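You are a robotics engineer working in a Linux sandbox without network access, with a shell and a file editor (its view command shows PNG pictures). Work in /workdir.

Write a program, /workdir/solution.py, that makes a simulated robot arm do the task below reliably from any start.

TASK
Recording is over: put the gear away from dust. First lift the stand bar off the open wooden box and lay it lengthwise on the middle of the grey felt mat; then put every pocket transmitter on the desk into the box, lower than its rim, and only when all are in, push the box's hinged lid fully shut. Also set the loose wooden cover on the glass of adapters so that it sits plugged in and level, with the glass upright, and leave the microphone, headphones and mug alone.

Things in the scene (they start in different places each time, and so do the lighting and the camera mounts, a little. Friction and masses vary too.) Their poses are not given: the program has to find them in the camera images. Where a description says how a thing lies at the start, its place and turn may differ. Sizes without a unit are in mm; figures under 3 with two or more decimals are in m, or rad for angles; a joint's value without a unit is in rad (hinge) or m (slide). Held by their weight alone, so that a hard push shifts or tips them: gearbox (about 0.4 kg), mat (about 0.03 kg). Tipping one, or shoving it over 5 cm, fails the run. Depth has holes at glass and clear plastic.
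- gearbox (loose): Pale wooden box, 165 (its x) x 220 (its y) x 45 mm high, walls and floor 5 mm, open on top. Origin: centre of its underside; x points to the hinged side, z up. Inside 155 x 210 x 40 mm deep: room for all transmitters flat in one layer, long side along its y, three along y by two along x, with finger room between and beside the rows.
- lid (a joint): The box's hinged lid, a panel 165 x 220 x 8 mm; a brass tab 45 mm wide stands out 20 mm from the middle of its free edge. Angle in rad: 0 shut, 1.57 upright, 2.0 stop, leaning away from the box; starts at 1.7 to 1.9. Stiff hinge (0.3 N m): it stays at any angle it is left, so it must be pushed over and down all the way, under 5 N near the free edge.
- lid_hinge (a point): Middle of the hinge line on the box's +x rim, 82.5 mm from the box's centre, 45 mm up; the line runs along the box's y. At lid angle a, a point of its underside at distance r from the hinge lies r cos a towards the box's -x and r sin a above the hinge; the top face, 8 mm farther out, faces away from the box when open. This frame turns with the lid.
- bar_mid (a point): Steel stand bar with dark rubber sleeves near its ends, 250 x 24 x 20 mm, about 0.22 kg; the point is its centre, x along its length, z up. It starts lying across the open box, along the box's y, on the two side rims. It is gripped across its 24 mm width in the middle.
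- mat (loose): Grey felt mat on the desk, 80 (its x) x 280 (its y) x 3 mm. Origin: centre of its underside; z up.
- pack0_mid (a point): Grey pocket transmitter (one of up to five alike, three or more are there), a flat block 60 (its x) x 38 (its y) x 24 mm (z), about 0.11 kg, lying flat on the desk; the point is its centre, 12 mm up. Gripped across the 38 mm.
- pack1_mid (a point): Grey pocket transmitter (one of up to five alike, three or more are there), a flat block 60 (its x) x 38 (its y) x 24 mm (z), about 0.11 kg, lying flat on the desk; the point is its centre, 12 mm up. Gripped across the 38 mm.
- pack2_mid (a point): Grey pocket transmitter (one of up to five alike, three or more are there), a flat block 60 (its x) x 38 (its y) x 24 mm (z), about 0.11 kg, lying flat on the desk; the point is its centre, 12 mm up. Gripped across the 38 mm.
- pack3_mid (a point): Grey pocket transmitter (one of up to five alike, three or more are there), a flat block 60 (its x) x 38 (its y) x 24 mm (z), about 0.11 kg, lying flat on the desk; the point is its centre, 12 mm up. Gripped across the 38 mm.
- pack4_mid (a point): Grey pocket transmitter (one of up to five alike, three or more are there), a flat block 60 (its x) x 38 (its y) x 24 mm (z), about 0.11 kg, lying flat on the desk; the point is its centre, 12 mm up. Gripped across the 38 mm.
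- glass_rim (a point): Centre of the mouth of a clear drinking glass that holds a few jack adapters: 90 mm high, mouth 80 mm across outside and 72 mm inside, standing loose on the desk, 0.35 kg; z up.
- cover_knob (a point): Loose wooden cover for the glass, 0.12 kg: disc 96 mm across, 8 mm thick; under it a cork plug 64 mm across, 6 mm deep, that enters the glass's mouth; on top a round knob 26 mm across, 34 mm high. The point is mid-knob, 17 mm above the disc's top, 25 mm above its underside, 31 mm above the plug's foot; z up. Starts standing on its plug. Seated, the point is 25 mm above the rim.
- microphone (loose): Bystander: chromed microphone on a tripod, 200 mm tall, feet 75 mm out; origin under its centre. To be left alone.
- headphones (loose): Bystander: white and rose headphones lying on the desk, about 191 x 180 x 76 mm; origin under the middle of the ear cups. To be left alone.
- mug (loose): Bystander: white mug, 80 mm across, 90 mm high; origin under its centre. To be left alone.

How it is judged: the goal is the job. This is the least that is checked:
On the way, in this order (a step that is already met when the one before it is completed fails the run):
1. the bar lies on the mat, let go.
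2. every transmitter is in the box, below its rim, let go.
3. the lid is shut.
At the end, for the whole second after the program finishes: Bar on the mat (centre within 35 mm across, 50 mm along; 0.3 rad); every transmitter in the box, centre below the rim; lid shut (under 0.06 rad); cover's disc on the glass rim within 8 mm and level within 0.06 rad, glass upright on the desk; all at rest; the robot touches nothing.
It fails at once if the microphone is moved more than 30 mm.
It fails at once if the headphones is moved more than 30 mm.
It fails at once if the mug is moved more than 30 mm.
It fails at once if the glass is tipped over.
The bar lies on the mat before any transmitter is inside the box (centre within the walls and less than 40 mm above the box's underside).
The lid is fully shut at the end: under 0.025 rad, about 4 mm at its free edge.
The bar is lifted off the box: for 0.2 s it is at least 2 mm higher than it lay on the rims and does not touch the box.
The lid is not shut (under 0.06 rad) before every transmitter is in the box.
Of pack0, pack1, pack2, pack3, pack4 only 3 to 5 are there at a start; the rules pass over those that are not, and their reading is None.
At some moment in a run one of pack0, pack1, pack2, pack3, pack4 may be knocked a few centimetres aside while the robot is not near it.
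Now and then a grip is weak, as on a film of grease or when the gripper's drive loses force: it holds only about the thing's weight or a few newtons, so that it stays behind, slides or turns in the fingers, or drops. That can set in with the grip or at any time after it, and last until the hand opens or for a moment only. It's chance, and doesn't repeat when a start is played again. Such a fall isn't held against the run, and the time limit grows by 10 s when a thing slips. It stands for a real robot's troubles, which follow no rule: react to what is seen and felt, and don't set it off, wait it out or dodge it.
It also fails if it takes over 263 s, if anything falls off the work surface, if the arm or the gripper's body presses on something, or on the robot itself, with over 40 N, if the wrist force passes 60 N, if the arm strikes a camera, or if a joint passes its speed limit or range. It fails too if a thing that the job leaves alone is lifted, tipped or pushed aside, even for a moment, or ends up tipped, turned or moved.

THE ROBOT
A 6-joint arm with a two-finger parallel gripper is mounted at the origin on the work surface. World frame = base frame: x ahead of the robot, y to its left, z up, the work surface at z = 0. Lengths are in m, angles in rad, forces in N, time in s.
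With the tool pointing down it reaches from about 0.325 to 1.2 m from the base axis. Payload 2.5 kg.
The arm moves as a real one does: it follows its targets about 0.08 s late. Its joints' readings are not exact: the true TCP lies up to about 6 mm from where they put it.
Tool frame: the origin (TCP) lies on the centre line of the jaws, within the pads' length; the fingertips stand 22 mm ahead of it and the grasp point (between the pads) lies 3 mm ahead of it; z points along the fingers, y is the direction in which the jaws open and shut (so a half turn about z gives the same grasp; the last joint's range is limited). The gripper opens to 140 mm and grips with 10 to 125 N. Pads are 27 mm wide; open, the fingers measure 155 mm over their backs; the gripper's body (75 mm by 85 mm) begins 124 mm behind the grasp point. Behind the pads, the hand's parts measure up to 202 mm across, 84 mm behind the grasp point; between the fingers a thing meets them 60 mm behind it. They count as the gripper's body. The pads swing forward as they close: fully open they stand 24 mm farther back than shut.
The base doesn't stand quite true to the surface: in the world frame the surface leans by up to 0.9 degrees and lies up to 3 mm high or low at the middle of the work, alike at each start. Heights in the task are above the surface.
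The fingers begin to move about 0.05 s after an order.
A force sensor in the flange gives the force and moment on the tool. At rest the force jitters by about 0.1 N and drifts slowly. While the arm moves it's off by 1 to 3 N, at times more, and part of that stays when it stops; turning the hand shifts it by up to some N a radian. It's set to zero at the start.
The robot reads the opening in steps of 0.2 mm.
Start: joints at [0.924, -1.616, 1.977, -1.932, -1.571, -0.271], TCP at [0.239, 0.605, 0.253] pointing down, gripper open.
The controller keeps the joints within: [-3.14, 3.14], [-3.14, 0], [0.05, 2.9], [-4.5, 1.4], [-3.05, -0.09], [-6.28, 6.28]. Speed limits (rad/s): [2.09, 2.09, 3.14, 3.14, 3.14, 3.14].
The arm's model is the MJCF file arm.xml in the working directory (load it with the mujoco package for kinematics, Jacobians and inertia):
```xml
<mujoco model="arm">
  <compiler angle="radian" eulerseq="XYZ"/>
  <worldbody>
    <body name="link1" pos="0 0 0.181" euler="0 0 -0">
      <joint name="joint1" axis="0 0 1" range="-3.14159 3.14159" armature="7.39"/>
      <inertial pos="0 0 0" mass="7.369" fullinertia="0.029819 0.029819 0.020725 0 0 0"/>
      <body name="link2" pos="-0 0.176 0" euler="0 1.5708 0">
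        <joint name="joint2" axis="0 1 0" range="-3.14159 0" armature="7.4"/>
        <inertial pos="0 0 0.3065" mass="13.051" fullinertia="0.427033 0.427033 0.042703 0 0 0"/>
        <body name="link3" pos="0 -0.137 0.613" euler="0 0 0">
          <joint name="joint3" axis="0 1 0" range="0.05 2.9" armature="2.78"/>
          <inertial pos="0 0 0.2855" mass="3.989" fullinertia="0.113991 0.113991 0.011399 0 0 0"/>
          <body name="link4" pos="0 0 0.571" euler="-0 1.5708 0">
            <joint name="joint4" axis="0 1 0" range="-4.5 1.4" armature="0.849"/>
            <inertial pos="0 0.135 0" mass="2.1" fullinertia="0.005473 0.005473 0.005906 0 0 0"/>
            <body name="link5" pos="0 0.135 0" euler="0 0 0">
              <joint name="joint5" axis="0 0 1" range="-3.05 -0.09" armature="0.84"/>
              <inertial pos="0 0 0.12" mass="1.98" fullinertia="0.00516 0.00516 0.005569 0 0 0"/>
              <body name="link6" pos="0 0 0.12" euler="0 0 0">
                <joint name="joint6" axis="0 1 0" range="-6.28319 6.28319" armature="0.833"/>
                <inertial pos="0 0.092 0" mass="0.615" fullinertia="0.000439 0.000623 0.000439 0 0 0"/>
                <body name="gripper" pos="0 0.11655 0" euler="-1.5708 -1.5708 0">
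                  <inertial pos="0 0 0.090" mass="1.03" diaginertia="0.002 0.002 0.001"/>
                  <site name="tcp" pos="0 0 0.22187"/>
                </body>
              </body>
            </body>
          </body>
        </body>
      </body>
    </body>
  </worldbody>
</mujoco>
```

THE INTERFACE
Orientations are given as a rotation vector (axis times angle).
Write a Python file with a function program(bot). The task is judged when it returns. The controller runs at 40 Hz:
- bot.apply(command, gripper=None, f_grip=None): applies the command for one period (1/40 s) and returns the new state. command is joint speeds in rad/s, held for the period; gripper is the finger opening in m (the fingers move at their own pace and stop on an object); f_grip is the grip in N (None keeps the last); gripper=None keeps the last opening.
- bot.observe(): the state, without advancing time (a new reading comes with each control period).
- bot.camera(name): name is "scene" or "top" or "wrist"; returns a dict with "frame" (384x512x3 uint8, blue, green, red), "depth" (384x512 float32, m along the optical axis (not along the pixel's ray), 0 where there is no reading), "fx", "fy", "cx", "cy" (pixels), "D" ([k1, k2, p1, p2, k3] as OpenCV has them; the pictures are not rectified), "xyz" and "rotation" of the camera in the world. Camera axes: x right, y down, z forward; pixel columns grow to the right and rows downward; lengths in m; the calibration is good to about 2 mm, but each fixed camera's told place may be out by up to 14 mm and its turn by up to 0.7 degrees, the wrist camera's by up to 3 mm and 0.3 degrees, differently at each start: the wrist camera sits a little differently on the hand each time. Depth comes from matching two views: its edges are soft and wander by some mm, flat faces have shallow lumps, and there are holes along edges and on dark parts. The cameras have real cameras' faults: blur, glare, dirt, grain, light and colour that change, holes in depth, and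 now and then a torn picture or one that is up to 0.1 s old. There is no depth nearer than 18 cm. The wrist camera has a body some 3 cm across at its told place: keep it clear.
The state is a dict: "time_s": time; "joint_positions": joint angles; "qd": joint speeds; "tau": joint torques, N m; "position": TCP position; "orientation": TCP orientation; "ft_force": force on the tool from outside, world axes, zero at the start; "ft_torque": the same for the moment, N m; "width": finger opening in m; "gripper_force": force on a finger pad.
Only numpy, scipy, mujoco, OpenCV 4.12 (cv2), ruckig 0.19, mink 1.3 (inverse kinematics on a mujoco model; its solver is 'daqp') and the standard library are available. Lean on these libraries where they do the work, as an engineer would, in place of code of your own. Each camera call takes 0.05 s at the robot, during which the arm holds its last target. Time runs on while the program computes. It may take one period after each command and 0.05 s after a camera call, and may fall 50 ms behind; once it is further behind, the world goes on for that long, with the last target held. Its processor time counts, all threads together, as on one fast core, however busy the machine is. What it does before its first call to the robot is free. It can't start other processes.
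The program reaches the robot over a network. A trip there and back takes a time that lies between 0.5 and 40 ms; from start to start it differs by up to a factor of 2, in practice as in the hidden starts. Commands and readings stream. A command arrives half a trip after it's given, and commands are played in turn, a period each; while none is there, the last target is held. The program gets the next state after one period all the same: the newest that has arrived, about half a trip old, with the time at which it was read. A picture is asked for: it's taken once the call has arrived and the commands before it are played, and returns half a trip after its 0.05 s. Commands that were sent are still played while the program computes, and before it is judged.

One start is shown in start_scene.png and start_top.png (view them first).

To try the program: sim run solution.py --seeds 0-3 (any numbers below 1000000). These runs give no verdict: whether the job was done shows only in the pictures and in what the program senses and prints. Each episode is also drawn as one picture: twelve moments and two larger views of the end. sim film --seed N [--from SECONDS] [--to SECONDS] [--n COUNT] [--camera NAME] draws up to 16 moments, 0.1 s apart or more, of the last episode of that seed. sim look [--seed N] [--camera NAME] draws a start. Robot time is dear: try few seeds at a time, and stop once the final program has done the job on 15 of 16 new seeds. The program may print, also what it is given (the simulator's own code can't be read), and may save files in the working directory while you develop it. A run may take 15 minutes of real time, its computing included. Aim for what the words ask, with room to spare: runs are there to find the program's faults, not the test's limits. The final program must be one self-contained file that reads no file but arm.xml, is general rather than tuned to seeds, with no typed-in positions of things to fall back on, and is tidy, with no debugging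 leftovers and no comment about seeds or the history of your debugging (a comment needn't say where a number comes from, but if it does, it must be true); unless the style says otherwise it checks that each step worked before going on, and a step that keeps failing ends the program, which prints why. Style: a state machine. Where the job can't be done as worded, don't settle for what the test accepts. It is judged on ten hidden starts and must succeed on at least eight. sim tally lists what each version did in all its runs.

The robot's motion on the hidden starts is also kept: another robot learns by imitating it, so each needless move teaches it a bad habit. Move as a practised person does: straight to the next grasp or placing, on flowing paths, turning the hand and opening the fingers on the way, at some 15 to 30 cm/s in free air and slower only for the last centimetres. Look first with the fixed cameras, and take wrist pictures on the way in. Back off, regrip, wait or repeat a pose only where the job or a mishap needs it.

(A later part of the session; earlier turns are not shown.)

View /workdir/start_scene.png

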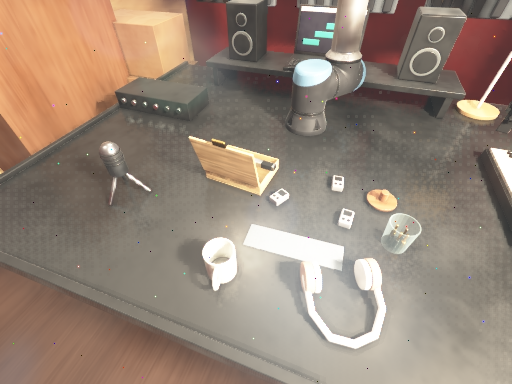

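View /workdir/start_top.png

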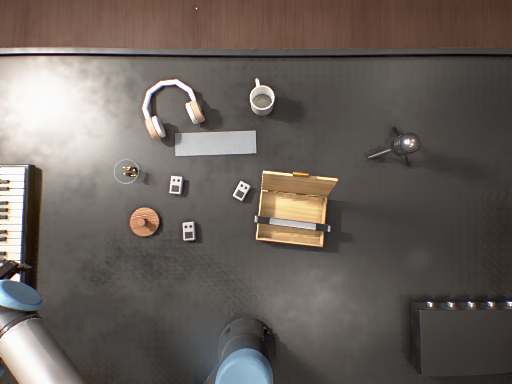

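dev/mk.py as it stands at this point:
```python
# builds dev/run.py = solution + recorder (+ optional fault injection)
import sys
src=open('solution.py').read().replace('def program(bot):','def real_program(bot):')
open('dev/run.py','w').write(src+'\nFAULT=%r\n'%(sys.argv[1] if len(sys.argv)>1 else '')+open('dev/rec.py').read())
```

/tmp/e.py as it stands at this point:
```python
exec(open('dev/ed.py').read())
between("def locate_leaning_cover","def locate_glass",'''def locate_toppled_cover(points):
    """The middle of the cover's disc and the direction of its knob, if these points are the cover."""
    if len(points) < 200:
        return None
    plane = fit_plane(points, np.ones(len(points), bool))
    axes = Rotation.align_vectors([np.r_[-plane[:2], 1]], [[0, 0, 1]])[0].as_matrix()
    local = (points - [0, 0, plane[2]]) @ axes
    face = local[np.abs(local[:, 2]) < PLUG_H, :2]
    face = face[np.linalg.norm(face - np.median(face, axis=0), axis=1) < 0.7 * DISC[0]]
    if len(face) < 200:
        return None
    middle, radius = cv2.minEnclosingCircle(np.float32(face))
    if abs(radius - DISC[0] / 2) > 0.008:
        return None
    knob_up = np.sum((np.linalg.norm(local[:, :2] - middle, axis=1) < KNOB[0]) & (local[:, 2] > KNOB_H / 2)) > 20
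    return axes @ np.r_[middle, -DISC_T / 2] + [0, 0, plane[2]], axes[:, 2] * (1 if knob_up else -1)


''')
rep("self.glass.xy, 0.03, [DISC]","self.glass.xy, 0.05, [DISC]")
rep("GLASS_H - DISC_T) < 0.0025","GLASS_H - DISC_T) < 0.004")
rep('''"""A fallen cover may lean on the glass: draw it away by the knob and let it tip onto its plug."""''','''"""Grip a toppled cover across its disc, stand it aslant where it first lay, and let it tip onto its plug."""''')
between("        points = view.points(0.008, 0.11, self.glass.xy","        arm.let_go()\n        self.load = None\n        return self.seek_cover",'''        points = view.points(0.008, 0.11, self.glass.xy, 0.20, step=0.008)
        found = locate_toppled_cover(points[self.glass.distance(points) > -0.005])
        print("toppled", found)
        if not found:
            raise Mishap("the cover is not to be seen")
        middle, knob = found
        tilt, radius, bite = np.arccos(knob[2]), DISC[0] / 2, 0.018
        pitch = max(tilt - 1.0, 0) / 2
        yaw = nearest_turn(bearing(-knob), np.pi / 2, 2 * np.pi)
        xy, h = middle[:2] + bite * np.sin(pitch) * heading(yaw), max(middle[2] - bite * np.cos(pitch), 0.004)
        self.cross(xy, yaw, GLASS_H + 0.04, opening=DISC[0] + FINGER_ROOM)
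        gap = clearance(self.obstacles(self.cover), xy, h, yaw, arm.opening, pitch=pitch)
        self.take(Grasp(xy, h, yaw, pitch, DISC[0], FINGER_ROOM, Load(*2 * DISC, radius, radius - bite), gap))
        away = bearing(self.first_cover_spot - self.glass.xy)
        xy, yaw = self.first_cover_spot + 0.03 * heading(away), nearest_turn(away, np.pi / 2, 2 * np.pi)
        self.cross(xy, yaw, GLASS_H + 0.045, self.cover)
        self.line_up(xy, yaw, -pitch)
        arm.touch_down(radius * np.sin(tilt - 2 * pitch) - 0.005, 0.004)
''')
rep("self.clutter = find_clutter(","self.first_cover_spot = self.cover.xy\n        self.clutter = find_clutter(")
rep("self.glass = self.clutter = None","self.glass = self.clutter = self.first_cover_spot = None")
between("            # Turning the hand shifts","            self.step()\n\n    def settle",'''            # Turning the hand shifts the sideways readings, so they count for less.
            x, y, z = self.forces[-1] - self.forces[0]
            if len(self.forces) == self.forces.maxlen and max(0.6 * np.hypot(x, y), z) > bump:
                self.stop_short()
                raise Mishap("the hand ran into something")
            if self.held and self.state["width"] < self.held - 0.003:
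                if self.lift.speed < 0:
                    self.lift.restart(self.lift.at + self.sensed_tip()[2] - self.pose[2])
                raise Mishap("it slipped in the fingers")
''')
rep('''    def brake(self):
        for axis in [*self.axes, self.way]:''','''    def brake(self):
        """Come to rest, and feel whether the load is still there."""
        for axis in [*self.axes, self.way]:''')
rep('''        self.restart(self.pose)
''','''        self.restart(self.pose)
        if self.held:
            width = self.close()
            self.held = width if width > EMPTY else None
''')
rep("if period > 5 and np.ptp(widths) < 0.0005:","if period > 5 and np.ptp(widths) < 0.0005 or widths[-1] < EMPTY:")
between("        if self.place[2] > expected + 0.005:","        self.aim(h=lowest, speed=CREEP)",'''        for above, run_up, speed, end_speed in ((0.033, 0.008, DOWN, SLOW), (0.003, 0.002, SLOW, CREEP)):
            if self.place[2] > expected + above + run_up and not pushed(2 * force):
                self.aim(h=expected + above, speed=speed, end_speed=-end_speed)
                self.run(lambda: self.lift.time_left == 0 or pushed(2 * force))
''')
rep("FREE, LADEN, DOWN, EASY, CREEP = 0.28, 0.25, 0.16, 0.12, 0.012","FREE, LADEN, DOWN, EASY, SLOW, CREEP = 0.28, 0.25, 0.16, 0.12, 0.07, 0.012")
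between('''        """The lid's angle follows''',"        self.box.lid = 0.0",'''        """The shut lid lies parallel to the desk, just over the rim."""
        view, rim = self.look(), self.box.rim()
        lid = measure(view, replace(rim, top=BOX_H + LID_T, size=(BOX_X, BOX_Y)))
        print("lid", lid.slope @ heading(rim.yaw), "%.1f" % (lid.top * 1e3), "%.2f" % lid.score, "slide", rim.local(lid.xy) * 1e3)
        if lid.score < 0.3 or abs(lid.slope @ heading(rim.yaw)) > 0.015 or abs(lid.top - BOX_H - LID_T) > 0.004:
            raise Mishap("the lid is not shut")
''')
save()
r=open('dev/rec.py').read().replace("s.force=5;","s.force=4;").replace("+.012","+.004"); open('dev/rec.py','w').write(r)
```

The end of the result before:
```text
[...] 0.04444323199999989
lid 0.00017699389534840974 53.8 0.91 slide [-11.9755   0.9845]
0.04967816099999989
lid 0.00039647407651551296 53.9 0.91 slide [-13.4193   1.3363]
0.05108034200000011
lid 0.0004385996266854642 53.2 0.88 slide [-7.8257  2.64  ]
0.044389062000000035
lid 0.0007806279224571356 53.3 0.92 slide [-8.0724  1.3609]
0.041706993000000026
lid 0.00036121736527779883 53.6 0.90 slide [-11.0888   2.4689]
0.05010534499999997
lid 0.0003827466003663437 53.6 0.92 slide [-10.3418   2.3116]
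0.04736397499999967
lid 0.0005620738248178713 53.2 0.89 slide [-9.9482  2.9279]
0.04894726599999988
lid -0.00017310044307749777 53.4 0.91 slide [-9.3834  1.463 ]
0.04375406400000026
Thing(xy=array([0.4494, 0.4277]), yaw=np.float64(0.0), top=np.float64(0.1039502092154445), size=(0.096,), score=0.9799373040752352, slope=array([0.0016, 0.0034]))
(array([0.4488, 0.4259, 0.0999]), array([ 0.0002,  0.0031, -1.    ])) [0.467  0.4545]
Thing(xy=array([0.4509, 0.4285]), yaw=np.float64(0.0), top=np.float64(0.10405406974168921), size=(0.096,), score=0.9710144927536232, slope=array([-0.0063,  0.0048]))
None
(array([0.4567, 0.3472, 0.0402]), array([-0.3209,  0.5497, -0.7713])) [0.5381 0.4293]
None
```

```bash
cd /workdir; cat > /tmp/e.py <<'E'
exec(open('dev/ed.py').read())
rep('''        found = locate_toppled_cover(points[self.glass.distance(points) > -0.005])
''','''        points = points[self.glass.distance(points) > -0.005]
        labels = clumps(points, 0.012)
        found = next(filter(None, (locate_toppled_cover(points[labels == label]) for label in set(labels))), None)
''')
save()
E
python /tmp/e.py; python dev/mk.py lay_bar:1:100:122,stow_pack:3:85:135,seat_cover:1:43:52; sim run dev/run.py --seeds 21,22,25,26 | grep -v drawn
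```

```text
seed 21: ran (79.0 s, 2.33 s of it while the program computed)
  peaks (forces smoothed over 0.04 s; joint_speed as a share of its limit): {'wrist_N': 16.0, 'joint_speed': 0.82}
  printed:
    take w23.0 g16 gap35 room20; load s0.99 b5.3 t0.00 [-1.017  0.   ];   INJECT drop at [0.645 0.176 0.053]
    8.6 s, lay_bar: it slipped in the fingers
    take w37.3 g14 gap50 room20; load s0.99 b5.3 t0.00 [0.686 0.   ]; clear 1.00 [ 35. -62.]; down True -0.2
    take w37.3 g14 gap29 room20; load s0.99 b5.3 t-0.00 [0.942 0.   ]; clear 1.00 [-35. -62.];   INJECT drop at [ 0.418 -0.275  0.093]
    21.9 s, stow_pack: it slipped in the fingers
    take w37.3 g14 gap99 room20; load s0.99 b5.3 t-0.00 [ 1.153 -0.   ]; clear 0.99 [35.  0.]; down True -0.2
    take w37.3 g14 gap89 room20; load s0.97 b5.4 t0.00 [0.607 0.   ]; clear 1.00 [35. 62.]; down True -0.4
    take w59.3 g15 gap11 room20; load s0.99 b5.4 t0.02 [-9.899  0.   ]; clear 0.99 [-33.6  45. ]; down True 3.3
    lid True -8.4; lid 0.0003557938390938112 53.3 0.90 slide [-7.873  1.501]
    take w25.0 g16 gapinf room20; load s0.96 b20.4 t-0.00 [0.456 0.04 ];   INJECT drop at [0.432 0.397 0.156]
    55.9 s, seat_cover: it slipped in the fingers
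    toppled (array([0.372, 0.305, 0.05 ]), array([ 0.215,  0.518, -0.828]))
    take w91.2 g15 gap57 room20; cover s0.99 top13.9 [-0.     0.013] [ -58.395 -125.85 ]
    take w25.0 g15 gapinf room20; load s0.96 b20.4 t0.00 [0.028 0.14 ]; down True -0.2
    cover s0.93 top97.9 [-0.    -0.002] [ 1.058 -0.334]
    Done: bar on the mat, 5 transmitters in the box, lid shut, cover on the glass.
    KEY 74419 survey@0 fetch_bar@0 lay_bar@6 seek_bar@9 fetch_pack@9 stow_pack@12 fetch_pack@16 stow_pack@20 seek_pack@22 make_room@22 fetch_pack@22 stow_pack@26 fetch_pack@30 stow_pack@34 fetch_pack@38 stow_pack@41 check_box@44 shut_lid@47 check_lid@51 fetch_cover@51 seat_cover@54 seek_cover@56 right_cover@57 seek_cover@70 fetch_cover@71 seat_cover@74 seek_cover@77
seed 22: ran (63.78 s, 1.98 s of it while the program computed)
  peaks (forces smoothed over 0.04 s; joint_speed as a share of its limit): {'wrist_N': 19.82, 'joint_speed': 0.63}
  printed:
    take w23.2 g17 gap63 room20; load s0.99 b4.7 t-0.00 [ 0.623 -0.   ];   INJECT drop at [0.711 0.018 0.054]
    8.8 s, lay_bar: it slipped in the fingers
    take w37.5 g14 gap56 room20; load s1.00 b4.4 t0.00 [ 0.909 -0.   ]; clear 0.99 [ 35. -62.]; down True 0.7
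    take w37.8 g14 gap100 room20; load s0.99 b4.5 t0.01 [0.231 0.   ]; clear 1.00 [-35. -62.]; down True 0.7
    take w37.5 g15 gap100 room20; load s1.00 b4.5 t-0.00 [ 0.784 -0.   ]; clear 0.99 [35. -0.];   INJECT drop at [ 0.497 -0.22   0.03 ]
    down True 13.7
    lid True -2.5; lid -6.0957238641768326e-05 53.8 0.92 slide [-12.781   0.799]
    take w25.0 g16 gapinf room20; load s0.97 b19.6 t0.00 [ 0.453 -0.883];   INJECT drop at [0.468 0.394 0.158]
    43.1 s, seat_cover: it slipped in the fingers
    toppled (array([0.483, 0.4  , 0.044]), array([-0.742, -0.462,  0.487]))
    take w94.4 g15 gap3 room20; cover s1.00 top14.1 [0.002 0.003] [-245.429 -119.148]
    take w25.0 g16 gapinf room20; load s0.97 b20.0 t-0.00 [ 0.001 -0.719]; down True 0.8
    cover s0.97 top99.0 [-0.001 -0.003] [0.372 0.259]
    Done: bar on the mat, 3 transmitters in the box, lid shut, cover on the glass.
    KEY 48412 survey@0 fetch_bar@0 lay_bar@6 seek_bar@9 fetch_pack@10 stow_pack@13 fetch_pack@17 stow_pack@21 fetch_pack@24 stow_pack@28 check_box@32 shut_lid@35 check_lid@38 fetch_cover@38 seat_cover@42 seek_cover@43 right_cover@44 seek_cover@54 fetch_cover@55 seat_cover@58 seek_cover@62
seed 25: ran (68.54 s, 1.87 s of it while the program computed)
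  peaks (forces smoothed over 0.04 s; joint_speed as a share of its limit): {'wrist_N': 25.02, 'joint_speed': 0.59}
  printed:
    take w23.2 g17 gap73 room20; load s0.99 b4.6 t0.00 [-1.32  0.  ];   INJECT drop at [ 0.537 -0.02   0.008]
    down True 0.6
    take w37.6 g14 gap88 room20; load s0.97 b4.3 t-0.01 [1.12 0.  ]; clear 1.00 [ 35. -62.]; down True 0.3
    take w37.3 g15 gap39 room20; load s0.99 b4.6 t-0.01 [0.926 0.   ]; clear 1.00 [-35. -62.]; down True 0.3
    take w37.3 g14 gap100 room20; load s1.00 b4.6 t-0.00 [-0.148  0.   ]; clear 1.00 [35.  0.];   INJECT drop at [ 0.526 -0.325  0.027]
      HIGH FORCE stow_pack 30.525 [-3.013  7.251 32.93 ]
      HIGH FORCE stow_pack 30.55 [ 0.586  6.421 28.812]
    down True 11.2
      HIGH FORCE fetch_pack 31.1917 [ 0.453 -0.033 -0.939]
      HIGH FORCE fetch_pack 31.2167 [ 0.16  -0.513 -1.198]
    take w37.3 g14 gap27 room20; load s0.98 b4.4 t0.00 [0.596 0.   ]; clear 0.99 [-35.  -0.]; down True 0.3
    take w37.3 g14 gap41 room20; load s1.00 b4.3 t0.01 [-0.508  0.   ]; clear 0.99 [35. 62.]; down True 0.7
    lid True -4.2; lid -2.4310318462752906e-05 53.8 0.92 slide [-3.972  1.245]
    take w25.0 g15 gapinf room20;   INJECT drop at [0.467 0.385 0.157]
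    61.4 s, seat_cover: it is no longer in the fingers
    cover s0.99 top14.0 [-0.001 -0.002] [-28.634  88.224]
    take w25.0 g16 gapinf room20; load s0.98 b19.4 t0.00 [-0.561  1.756]; down True 0.3
    cover s0.96 top99.0 [0.003 0.001] [ 1.088 -0.56 ]
    Done: bar on the mat, 5 transmitters in the box, lid shut, cover on the glass.
    KEY 10780 survey@0 fetch_bar@0 lay_bar@6 fetch_pack@9 stow_pack@12 fetch_pack@16 stow_pack@20 fetch_pack@24 stow_pack@27 fetch_pack@31 stow_pack@35 fetch_pack@39 stow_pack@44 check_box@49 shut_lid@52 check_lid@55 fetch_cover@55 seat_cover@60 seek_cover@62 fetch_cover@62 seat_cover@64 seek_cover@66
seed 26: ran (71.97 s, 2.58 s of it while the program computed)
  peaks (forces smoothed over 0.04 s; joint_speed as a share of its limit): {'wrist_N': 21.9, 'joint_speed': 0.82}
  printed:
    take w23.0 g17 gap45 room20; load s0.98 b5.5 t0.00 [-3.271  0.   ];   INJECT drop at [0.692 0.054 0.255]
    8.7 s, lay_bar: it slipped in the fingers
    take w23.0 g16 gap37 room20; load s0.98 b6.1 t0.00 [0.56 0.  ]; down True -2.1
    take w37.3 g15 gap49 room20; load s0.99 b5.5 t-0.00 [0.227 0.   ]; clear 0.99 [ 35. -62.]; down True -1.4
    take w37.1 g15 gap38 room20; load s0.99 b10.2 t0.01 [1.387 0.   ]; clear 1.00 [-35. -62.]; down True -0.9
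    take w59.3 g15 gap14 room20; load s1.00 b7.0 t-0.03 [-9.417  0.   ]; clear 0.86 [-8.  0.];   INJECT drop at [ 0.476 -0.21   0.013]
    down True -0.3
    lid True -11.5; lid 0.00033041490639203625 53.0 0.89 slide [-18.499   2.112]
    take w25.0 g15 gapinf room20; load s0.93 b20.7 t-0.00 [1.051 0.399];   INJECT drop at [0.506 0.379 0.156]
    50.5 s, seat_cover: it slipped in the fingers
    toppled (array([0.491, 0.358, 0.039]), array([-0.305, -0.586, -0.751]))
    take w94.1 g15 gap29 room20; cover s0.99 top14.1 [0.006 0.009] [-127.063 -196.251]
    take w25.0 g15 gapinf room20; load s0.93 b20.7 t0.00 [0.492 0.899]; down True -0.6
    cover s0.93 top97.7 [-0.002 -0.004] [-0.084 -0.523]
    Done: bar on the mat, 3 transmitters in the box, lid shut, cover on the glass.
    KEY 51161 survey@0 fetch_bar@0 lay_bar@6 seek_bar@9 fetch_bar@9 lay_bar@12 fetch_pack@17 stow_pack@21 fetch_pack@25 stow_pack@28 fetch_pack@32 stow_pack@36 check_box@39 shut_lid@42 check_lid@45 fetch_cover@45 seat_cover@49 seek_cover@51 right_cover@51 seek_cover@62 fetch_cover@63 seat_cover@66 seek_cover@70
4 run
```

```bash
cd /workdir && wc -l solution.py && sed -n 1,480p solution.py
```

```bash
cd /workdir && sed -n 480,920p solution.py
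```

```bash
cd /workdir && sed -n 920,1400p solution.py
```

```text
1414 solution.py
"""Put the recording gear away: bar onto the mat, transmitters into the box,
lid shut, cover onto the glass.

The fixed cameras say roughly where things are, the wrist camera refines that
on the way in, and the force sensor ends each setting-down.  A place is
(x, y, h): a spot on the desk and a height above it.  The hand's place is that
of its fingertips, and its yaw is the direction of the tool's x axis, the side
on which the wrist camera sits.  Units are m, rad, N and s.
"""
from collections import Counter, deque
from copy import copy
from dataclasses import dataclass, field, replace
from functools import lru_cache
from itertools import product

import cv2
import mink
import mujoco
import numpy as np
import ruckig
from scipy.optimize import least_squares
from scipy.spatial.transform import Rotation

# Things.
BOX_X, BOX_Y, BOX_H, WALL = 0.165, 0.220, 0.045, 0.005
LID_T, TAB = 0.008, 0.020
BAR = (0.250, 0.024, 0.020)
MAT = (0.280, 0.080, 0.003)
PACK = (0.060, 0.038, 0.024)
PACK_ON_SIDE, PACK_ON_END = (0.060, 0.024, 0.038), (0.038, 0.024, 0.060)
PACK_FACES = (PACK, PACK_ON_SIDE, PACK_ON_END)
GLASS, GLASS_H = (0.080,), 0.090
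DISC, DISC_T, PLUG_H = (0.096,), 0.008, 0.006
KNOB, KNOB_H = (0.026,), 0.034
SLOT_X, SLOT_Y = (0.035, -0.035), (-0.062, 0.0, 0.062)      # how the box's floor is shared out

# The hand.
TIP = 0.022                 # fingertips ahead of the TCP
GRIP = 14.0
FINGER_SPEED = 0.20
FINGER_ROOM = 0.020         # opening beyond a thing's width when going to grasp it
EMPTY = 0.015               # narrower than anything that is carried
LET_GO = 0.008              # opening beyond a thing's width when leaving it

# Motion.
DT = 1 / 40
FREE, LADEN, DOWN, EASY, SLOW, CREEP = 0.28, 0.25, 0.16, 0.12, 0.07, 0.012
ARCH = 0.035                # a crossing's height above the level at which it is just clear
FACING = 2.7                # a yaw from the box's that keeps the wrist camera away from the lid

TRIES = 6                   # visits to a state without headway before giving up


class Mishap(Exception):
    """A step went wrong, and can be tried again."""


# ---------------------------------------------------------------- geometry

def heading(yaw):
    return np.array([np.cos(yaw), np.sin(yaw)])


def bearing(xy):
    return np.arctan2(xy[1], xy[0])


def turned(xy, yaw):
    c, s = np.cos(yaw), np.sin(yaw)
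    return np.asarray(xy) @ np.array([[c, s], [-s, c]])


def ease(value, start, end):
    """Rises smoothly from 0 to 1 as the value goes from start to end."""
    u = np.clip((value - start) / (end - start), 0, 1)
    return u * u * (3 - 2 * u)


def nearest_turn(yaw, to, period=np.pi):
    return to + (yaw - to + period / 2) % period - period / 2


def half_turn(count):
    return np.arange(count) * np.pi / count


def block_distance(points, half):
    """Signed distance from points to a rectangle or cuboid about the origin."""
    d = np.abs(points) - half
    return np.linalg.norm(np.maximum(d, 0), axis=-1) + np.minimum(d.max(-1), 0)


def fit_plane(points, keep):
    """Coefficients (a, b, c) of z = ax + by + c, starting from the kept points."""
    basis = np.c_[points[:, :2], np.ones(len(points))]
    for _ in range(5):
        plane = np.linalg.lstsq(basis[keep], points[keep, 2], rcond=None)[0]
        error = np.abs(basis @ plane - points[:, 2])
        keep = error <= 3 * np.median(error[keep])
    return plane


def thinned(points, cell=0.004):
    """The highest point in each cell of the desk."""
    points = points[np.argsort(-points[:, 2])]
    return points[np.unique(np.round(points[:, :2] / cell) @ [1, 4096], return_index=True)[1]]


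@dataclass
class Thing:
    """A thing's top face: a rectangle, or a disc if its size is a single number."""
    xy: np.ndarray
    yaw: float
    top: float
    size: tuple
    score: float = 0.0
    slope: np.ndarray = field(default_factory=lambda: np.zeros(2))

    def local(self, points):
        return turned(points[..., :2] - self.xy, -self.yaw)

    def distance(self, points):
        if len(self.size) == 1:
            return np.linalg.norm(points[..., :2] - self.xy, axis=-1) - self.size[0] / 2
        return block_distance(self.local(points), np.array(self.size[:2]) / 2)

    def height(self, xy):
        return self.top + (xy - self.xy) @ self.slope

    def outline(self):
        if len(self.size) == 1:
            xy = self.xy + heading(2 * half_turn(36)).T * self.size[0] / 2
        else:
            t = np.linspace(-0.5, 0.5, int(self.size[0] / 0.008) + 2)
            edge = np.vstack([np.c_[t, 0 * t + side] for side in (-0.5, 0.5)])
            xy = self.xy + turned(np.vstack([edge, edge[:, ::-1]]) * self.size[:2], self.yaw)
        return np.c_[xy, self.height(xy)]


@dataclass
class Box:
    xy: np.ndarray
    yaw: float
    lid: float

    def spot(self, x, y):
        return self.xy + turned(np.stack([x, y], -1), self.yaw)

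    def rim(self):
        return Thing(self.xy, self.yaw, BOX_H, (BOX_X - WALL, BOX_Y - WALL))

    def on_lid(self, points):
        """Points in the lid's axes: out from the hinge, out from its underside, along the hinge."""
        x, y = self.rim().local(points).T
        return np.c_[turned(np.c_[BOX_X / 2 - x, points[:, 2] - BOX_H], -self.lid), y]

    def distance(self, points, lid_face=LID_T / 2):
        """Distance from points to the walls' mid-planes or to a plane of the lid."""
        walls = np.hypot(self.rim().distance(points), np.maximum(points[:, 2] - BOX_H, 0))
        lid = block_distance(self.on_lid(points) - [BOX_X / 2, lid_face, 0], np.array([BOX_X, 0, BOX_Y]) / 2)
        return np.minimum(walls, lid)

    def holds(self, pack):
        return self.rim().distance(pack.xy) < -0.008 and pack.outline()[:, 2].max() < BOX_H + 0.001

    def outline(self):
        r, y = (a.ravel() for a in np.meshgrid(np.linspace(0, BOX_X + TAB, 10),
                                               np.linspace(-BOX_Y / 2, BOX_Y / 2, 15)))
        lid = np.c_[self.spot(BOX_X / 2 - r * np.cos(self.lid), y), BOX_H + r * np.sin(self.lid)]
        return np.vstack([self.rim().outline(), lid])


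class Desk:
    """The desk's plane as one picture shows it."""

    def __init__(self, points):
        points = points[np.abs(points[:, 2]) < 0.05]
        if len(points) < 100:
            raise Mishap("a picture doesn't show the desk")
        self.plane = fit_plane(points, points[:, 2] < np.percentile(points[:, 2], 25) + 0.015)

    def place(self, points):
        h = points[..., 2] - points[..., :2] @ self.plane[:2] - self.plane[2]
        return np.concatenate([points[..., :2] + h[..., None] * self.plane[:2], h[..., None]], -1)

    def world(self, xy, h):
        z = np.asarray(xy @ self.plane[:2] + self.plane[2] + h)
        return np.concatenate([xy - np.multiply.outer(h, self.plane[:2]), z[..., None]], -1)


def in_reach(points):
    r = np.hypot(points[..., 0], points[..., 1])
    return (points[..., 0] > 0.15) & (r > 0.25) & (r < 1.0)


@dataclass
class Load:
    """What the hand carries, measured from the fingertips."""
    length: float           # along the hand's yaw
    width: float
    thickness: float
    below: float            # its underside beyond the fingertips, where they hold it
    offset: np.ndarray = field(default_factory=lambda: np.zeros(2))
    tilt: float = 0.0       # its +x end is lower by this slope

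    def hang(self):
        """Its lowest point beyond the fingertips."""
        return self.below + self.tilt * self.offset[0] + abs(self.tilt) * self.length / 2

    def hand_for(self, xy, yaw):
        """Where the hand must be for the load's middle to be here."""
        return xy - turned(self.offset, yaw)


def clearance(points, xy, h, yaw, opening, load=None, pitch=0.0):
    """Least sideways gap between obstacles and the hand, lowered straight to this place."""
    parts = [(0.000, 0.040, 0.0, 0.014, opening / 2 + 0.008),       # from, to, middle x, half x, half y
             (0.040, 0.072, 0.0, 0.015, opening / 2 + 0.014),
             (0.072, 0.135, 0.0, 0.020, opening / 2 + 0.033),
             (0.135, 0.200, 0.0, 0.045, max(0.068, opening / 2 + 0.033)),
             (0.200, 0.400, 0.020, 0.070, 0.068)]
    if load:
        parts.append((-load.hang(), 0.0, load.offset[0], load.length / 2, load.width / 2))
    flat, up, gap = turned(points[:, :2] - xy, -yaw), points[:, 2] + 0.002 - h, 0.1
    for low, high, middle, half_x, half_y in parts:
        near = flat[up > low]
        if len(near):
            lean = -np.tan(pitch) * np.array([high + low, high - low]) / 2
            gap = min(gap, block_distance(near - [middle + lean[0], 0], [half_x + abs(lean[1]), half_y]).min())
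    return gap


def route(points, start, goal, lowest, opening, load, entry):
    """The shortest clear curve of (x, y, yaw) from start to goal, and the level it is clear at.

    If an entry point is given, a curve that comes in from there is preferred.
    """
    u = np.linspace(0, 1, 81)
    yaw = start[2] + (goal[2] - start[2]) * ease(u, 0, 0.85)
    line = goal[:2] - start[:2]
    across = heading(bearing(line) + np.pi / 2)
    bends = [(0.0, start[:2] + line / 2, 2)] + ([] if entry is None else [(-0.05, entry, 2)])
    bends += [(0.0, start[:2] + where * line + side * bow * across, pull)
              for (bow, pull), side, where in product(((0.04, 2), (0.08, 2), (0.13, 2), (0.19, 2), (0.19, 5), (0.26, 5)),
                                                      (1, -1), (0.25, 0.5, 0.75))]
    options = []
    for cost, bend, pull in bends:
        weights = np.c_[(1 - u) ** 2, pull * u * (1 - u), u ** 2]
        xy = weights @ [start[:2], bend, goal[:2]] / weights.sum(1, keepdims=True)
        cost += np.linalg.norm(np.diff(xy, axis=0), axis=1).sum()
        radius = np.linalg.norm(xy, axis=1)
        if radius.min() > min(0.34, radius[0] - 0.005, radius[-1] - 0.005):
            options += [(cost + 2 * rise, np.c_[xy, yaw], lowest + rise) for rise in (0, 0.025, 0.05, 0.11, 0.19)]
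    points = thinned(points[(points[:, 2] > lowest - 0.015 - (load.hang() if load else 0))
                            & (np.linalg.norm(points[:, :2] - start[:2] - line / 2, axis=1)
                               < np.linalg.norm(line) / 2 + 0.25)], 0.008)
    for _, curve, level in sorted(options, key=lambda option: option[0]):
        def gap(pose):
            return clearance(points, pose[:2], level - 0.008, pose[2], opening, load)
        need = max(0.001, min(0.025, 0.8 * gap(start), 0.8 * gap(goal)))
        if all(gap(pose) >= need for pose in curve[::4]):
            return curve, level
    raise Mishap("no clear way to go")


# ---------------------------------------------------------------- pictures

class Camera:
    def __init__(self, bot, name):
        self.bot, self.name = bot, name
        self.shift = np.zeros(2)        # correction to the told place
        self.rays = None

    def view(self):
        picture = self.bot.camera(self.name)
        if self.rays is None:
            rows, cols = picture["depth"].shape
            pixels = np.dstack(np.meshgrid(np.arange(cols), np.arange(rows))).astype(np.float32)
            matrix = np.array([[picture["fx"], 0, picture["cx"]], [0, picture["fy"], picture["cy"]], [0, 0, 1]])
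            flat = cv2.undistortPoints(pixels.reshape(-1, 1, 2), matrix, np.asarray(picture["D"]))
            self.rays = np.dstack([flat.reshape(rows, cols, 2), np.ones((rows, cols), np.float32)])
        return View(picture, self)


class View:
    """One picture, with each pixel's place; its height is NaN where it tells nothing."""

    def __init__(self, picture, camera):
        self.picture = picture
        self.field = np.sum(camera.rays[[0, -1]][:, [0, -1], :2] ** 2, -1).max()
        self.origin = picture["xyz"] + np.r_[camera.shift, 0]
        self.rotation = Rotation.from_rotvec(picture["rotation"]).as_matrix()
        self.holes = picture["depth"] == 0
        self.cloud = camera.rays * picture["depth"][..., None]
        world = cv2.transform(self.cloud, np.c_[self.rotation, self.origin])
        sparse = world[::6, ::6][~self.holes[::6, ::6]].astype(float)
        near = np.linalg.norm(sparse - self.origin, axis=1) < 1.7 * self.origin[2]
        self.desk = Desk(sparse[in_reach(sparse) & near])
        offset = self.desk.place(np.zeros(3))
        self.places = cv2.transform(world, np.c_[(self.desk.place(np.eye(3)) - offset).T, offset])
        self.height = np.where(self.holes, np.float32("nan"), self.places[..., 2])
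        self.hidden = np.zeros_like(self.holes)
        self.hand = None                # for a wrist picture, the hand's place when it was taken

    def hide(self, pixels):
        """Disregard these pixels and their soft edges."""
        self.hidden |= cv2.dilate(np.uint8(pixels & ~self.holes), np.ones((7, 7), np.uint8)) > 0
        self.height[self.hidden] = np.nan

    def points(self, low, high, centre=None, radius=None, step=None):
        """Places between two heights; given a step, without the strays where depth jumps by more."""
        keep = (self.height > low) & (self.height < high)
        if step:
            keep &= cv2.morphologyEx(self.picture["depth"], cv2.MORPH_GRADIENT, np.ones((2, 2), np.uint8)) < step
        points = self.places[keep]
        keep = in_reach(points) if centre is None else np.hypot(*(points[:, :2] - centre).T) < radius
        return points[keep].astype(float)

    def flattened(self, known):
        """A copy in which the raised pixels that belong to known things count as bare desk."""
        view, raised = copy(self), (self.height > 0.008) & (self.height < 0.10)
        view.height = self.height.copy()
        view.height[raised] *= ~known(self.places[raised])
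        return view

    def sample(self, image, xy, h):
        """What the image shows at these spots and heights."""
        p = (self.desk.world(xy, h) - self.origin) @ self.rotation
        u, v, pic = p[..., 0] / p[..., 2], p[..., 1] / p[..., 2], self.picture
        r2 = u * u + v * v
        gain = np.where(r2 < self.field, 1 + r2 * (pic["D"][0] + r2 * pic["D"][1]), 10)
        return cv2.remap(image, np.float32(u * gain * pic["fx"] + pic["cx"]),
                         np.float32(v * gain * pic["fy"] + pic["cy"]),
                         cv2.INTER_NEAREST, borderValue=float("nan"))

    def level(self, grid, h, below, above):
        """Evidence: +1 where a surface is seen at height h, -1 where sight passes through, else 0."""
        seen = self.sample(self.height, grid.xy, h)
        return np.float32((seen > h - below) & (seen < h + above)) - (seen <= h - below)

    def share_clear(self, thing, margin=0.0):
        """The share of this top face through which the camera sees."""
        grid = Grid(thing.xy, 0.045, 0.003)
        return np.mean(self.level(grid, thing.top, 0.008, 0)[thing.distance(grid.xy) < margin] < 0)

    def raised(self, grid):
        """Evidence of a surface at any height at which a small thing can lie."""
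        levels = np.array([self.level(grid, h, 0.009, 0.009) for h in (0.022, 0.038, 0.054, 0.070)])
        return np.where(levels.max(0) > 0, 1, levels[0])


def pooled(evidence):
    """The mean of several views' evidence, over those that have any."""
    return np.float32(np.sum(evidence, 0) / np.maximum(np.count_nonzero(evidence, axis=0), 1))


@lru_cache(maxsize=1024)
def stencil(cell, size, yaw, border, depth):
    """A filter that gives the mean inside an outline less the mean round it, halved."""
    xy = Grid(0, np.linalg.norm(size[:2]) / 2 + border, cell).xy
    d = Thing(np.zeros(2), yaw, 0, size).distance(xy)
    soft = np.clip(-d / cell, -1, 1)
    inner, outer = np.maximum(soft, 0) * (d > -depth), np.maximum(-soft, 0) * (d < border)
    return np.float32(inner / inner.sum() - outer / outer.sum()) / 2


class Grid:
    """A raster over part of the desk, on which outlines are matched to evidence."""

    def __init__(self, centre, half, cell):
        self.cell = cell
        x, y = (np.arange(-int(a / cell), int(a / cell) + 1) * cell for a in np.broadcast_to(half, 2))
        self.xy = np.dstack(np.meshgrid(x, y, indexing="ij")) + centre

    def match(self, evidence, size, border, yaws=(0.0,), depth=np.inf):
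        """For each cell the outline's best score (1 is perfect) and its yaw."""
        scores = np.array([cv2.filter2D(evidence, -1, stencil(self.cell, size, yaw, border, depth),
                                        borderType=cv2.BORDER_CONSTANT) for yaw in yaws])
        return scores.max(0), np.asarray(yaws)[scores.argmax(0)]

    def best(self, score, yaw, top, size):
        i = np.unravel_index(score.argmax(), score.shape)
        return Thing(self.xy[i].copy(), yaw[i], top, size, float(score[i]))

    def peaks(self, score, yaw, top, size, least):
        found, score = [], score.copy()
        while (thing := self.best(score, yaw, top, size)).score > least:
            found.append(thing)
            high = score > least
            score[high] *= thing.distance(self.xy[high]) > 0.012
        return found

    def refine(self, evidence, thing):
        """Slide and turn an outline onto the edge in the evidence; its score is how well they agree."""
        band = (np.abs(thing.distance(self.xy)) < 0.009) & (evidence != 0)
        xy, wanted = self.xy[band], evidence[band]
        if min(np.sum(wanted > 0), np.sum(wanted < 0)) < 40:
            return replace(thing, score=0.0)

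        def moved(x):
            return replace(thing, xy=thing.xy + x[:2], yaw=thing.yaw + x[2])

        def residuals(x):
            return np.r_[np.tanh((x[3] - moved(x).distance(xy)) / 0.003) - wanted, x * [30, 30, 1, 1000]]

        x = least_squares(residuals, np.zeros(4), x_scale=[1, 1, 20, 1], method="lm", ftol=1e-4).x
        d = moved(x).distance(xy)
        sure = np.abs(d) > 0.002
        return replace(moved(x), score=float(np.mean(-np.sign(d[sure]) * wanted[sure])))


WORK_AREA = Grid([0.55, 0.0], [0.40, 0.70], 0.005)


def fit_box(view, low, guess, scale, lid_in_view=True):
    """Fit walls and lid to the points near them, above a height; also give how many points agree."""
    points = view.points(low, 0.22, guess.xy, 0.24)
    face = LID_T * (guess.on_lid(view.origin[None])[0, 1] > 0)
    stride = len(points) // 3000 + 1
    points = points[::stride][guess.distance(points[::stride]) < 0.04]
    if len(points) < 50:
        return guess, 0
    sparse = points[::len(points) // 600 + 1]
    start = x = np.r_[guess.xy, guess.yaw, guess.lid]

    def box_at(x):
        return Box(x[:2], x[2], x[3] if lid_in_view else guess.lid)

    def residuals(x):
        return np.r_[box_at(x).distance(sparse, face), (x - start) * [0.1, 0.1, 0.02, 0.05]]

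    for f_scale in (3 * scale, scale):
        x = least_squares(residuals, x, loss="cauchy", f_scale=f_scale, x_scale=[1, 1, 8, 8],
                          max_nfev=15, ftol=1e-4).x
    box = box_at(x)
    return box, stride * int(np.sum(box.distance(points, face) < 2 * scale))


def clumps(points, cell):
    """For each point the number of the connected clump it belongs to, seen from above."""
    cells = tuple(np.int32((points[:, :2] + 1) / cell).T)
    mask = np.zeros((int(2 / cell) + 1,) * 2, np.uint8)
    mask[cells] = 1
    return cv2.connectedComponents(mask)[1][cells]


def find_box(view):
    """Find the box by its raised lid, the one tall, thin thing of that width."""
    tall, fits = view.points(0.11, 0.20), []
    labels = clumps(tall, 0.012)
    for label in np.flatnonzero(np.bincount(labels) > 60):
        xy = tall[labels == label, :2]
        spread, axes = np.linalg.eigh(np.cov(xy.T))
        if 0.7 < np.sqrt(12 * spread[1]) / BOX_Y < 1.4:
            for out in (axes[:, 0], -axes[:, 0]):
                guess = Box(xy.mean(0) - out * (BOX_X / 2 + 0.025), bearing(out), 1.8)
                fits.append(fit_box(view, 0.016, guess, 0.005))
    fits = [fit for fit in fits if 1.6 < fit[0].lid < 2.05]
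    if not fits:
        raise Mishap("the box is not to be seen")
    return max(fits, key=lambda fit: fit[1])[0]


def find_packs(views, grid, least):
    evidence = pooled([view.level(grid, PACK[2], 0.012, 0.020) for view in views])
    return grid.peaks(*grid.match(evidence, PACK, 0.012, half_turn(12)), PACK[2], PACK, least)


def find_bar(views, grid):
    evidence = pooled([view.raised(grid) for view in views])
    return grid.best(*grid.match(evidence, BAR, 0.015, half_turn(30)), BOX_H + BAR[2], BAR)


def find_cover(views):
    grid, top = WORK_AREA, PLUG_H + DISC_T
    disc = pooled([view.level(grid, top, 0.007, 0.045) for view in views])
    knob = pooled([view.level(grid, top + KNOB_H, 0.022, 0.015) for view in views])
    score, yaw = grid.match(disc, DISC, 0.016)
    return grid.best((score + grid.match(knob, KNOB, 0.030)[0]) / 2, yaw, top, DISC)
```

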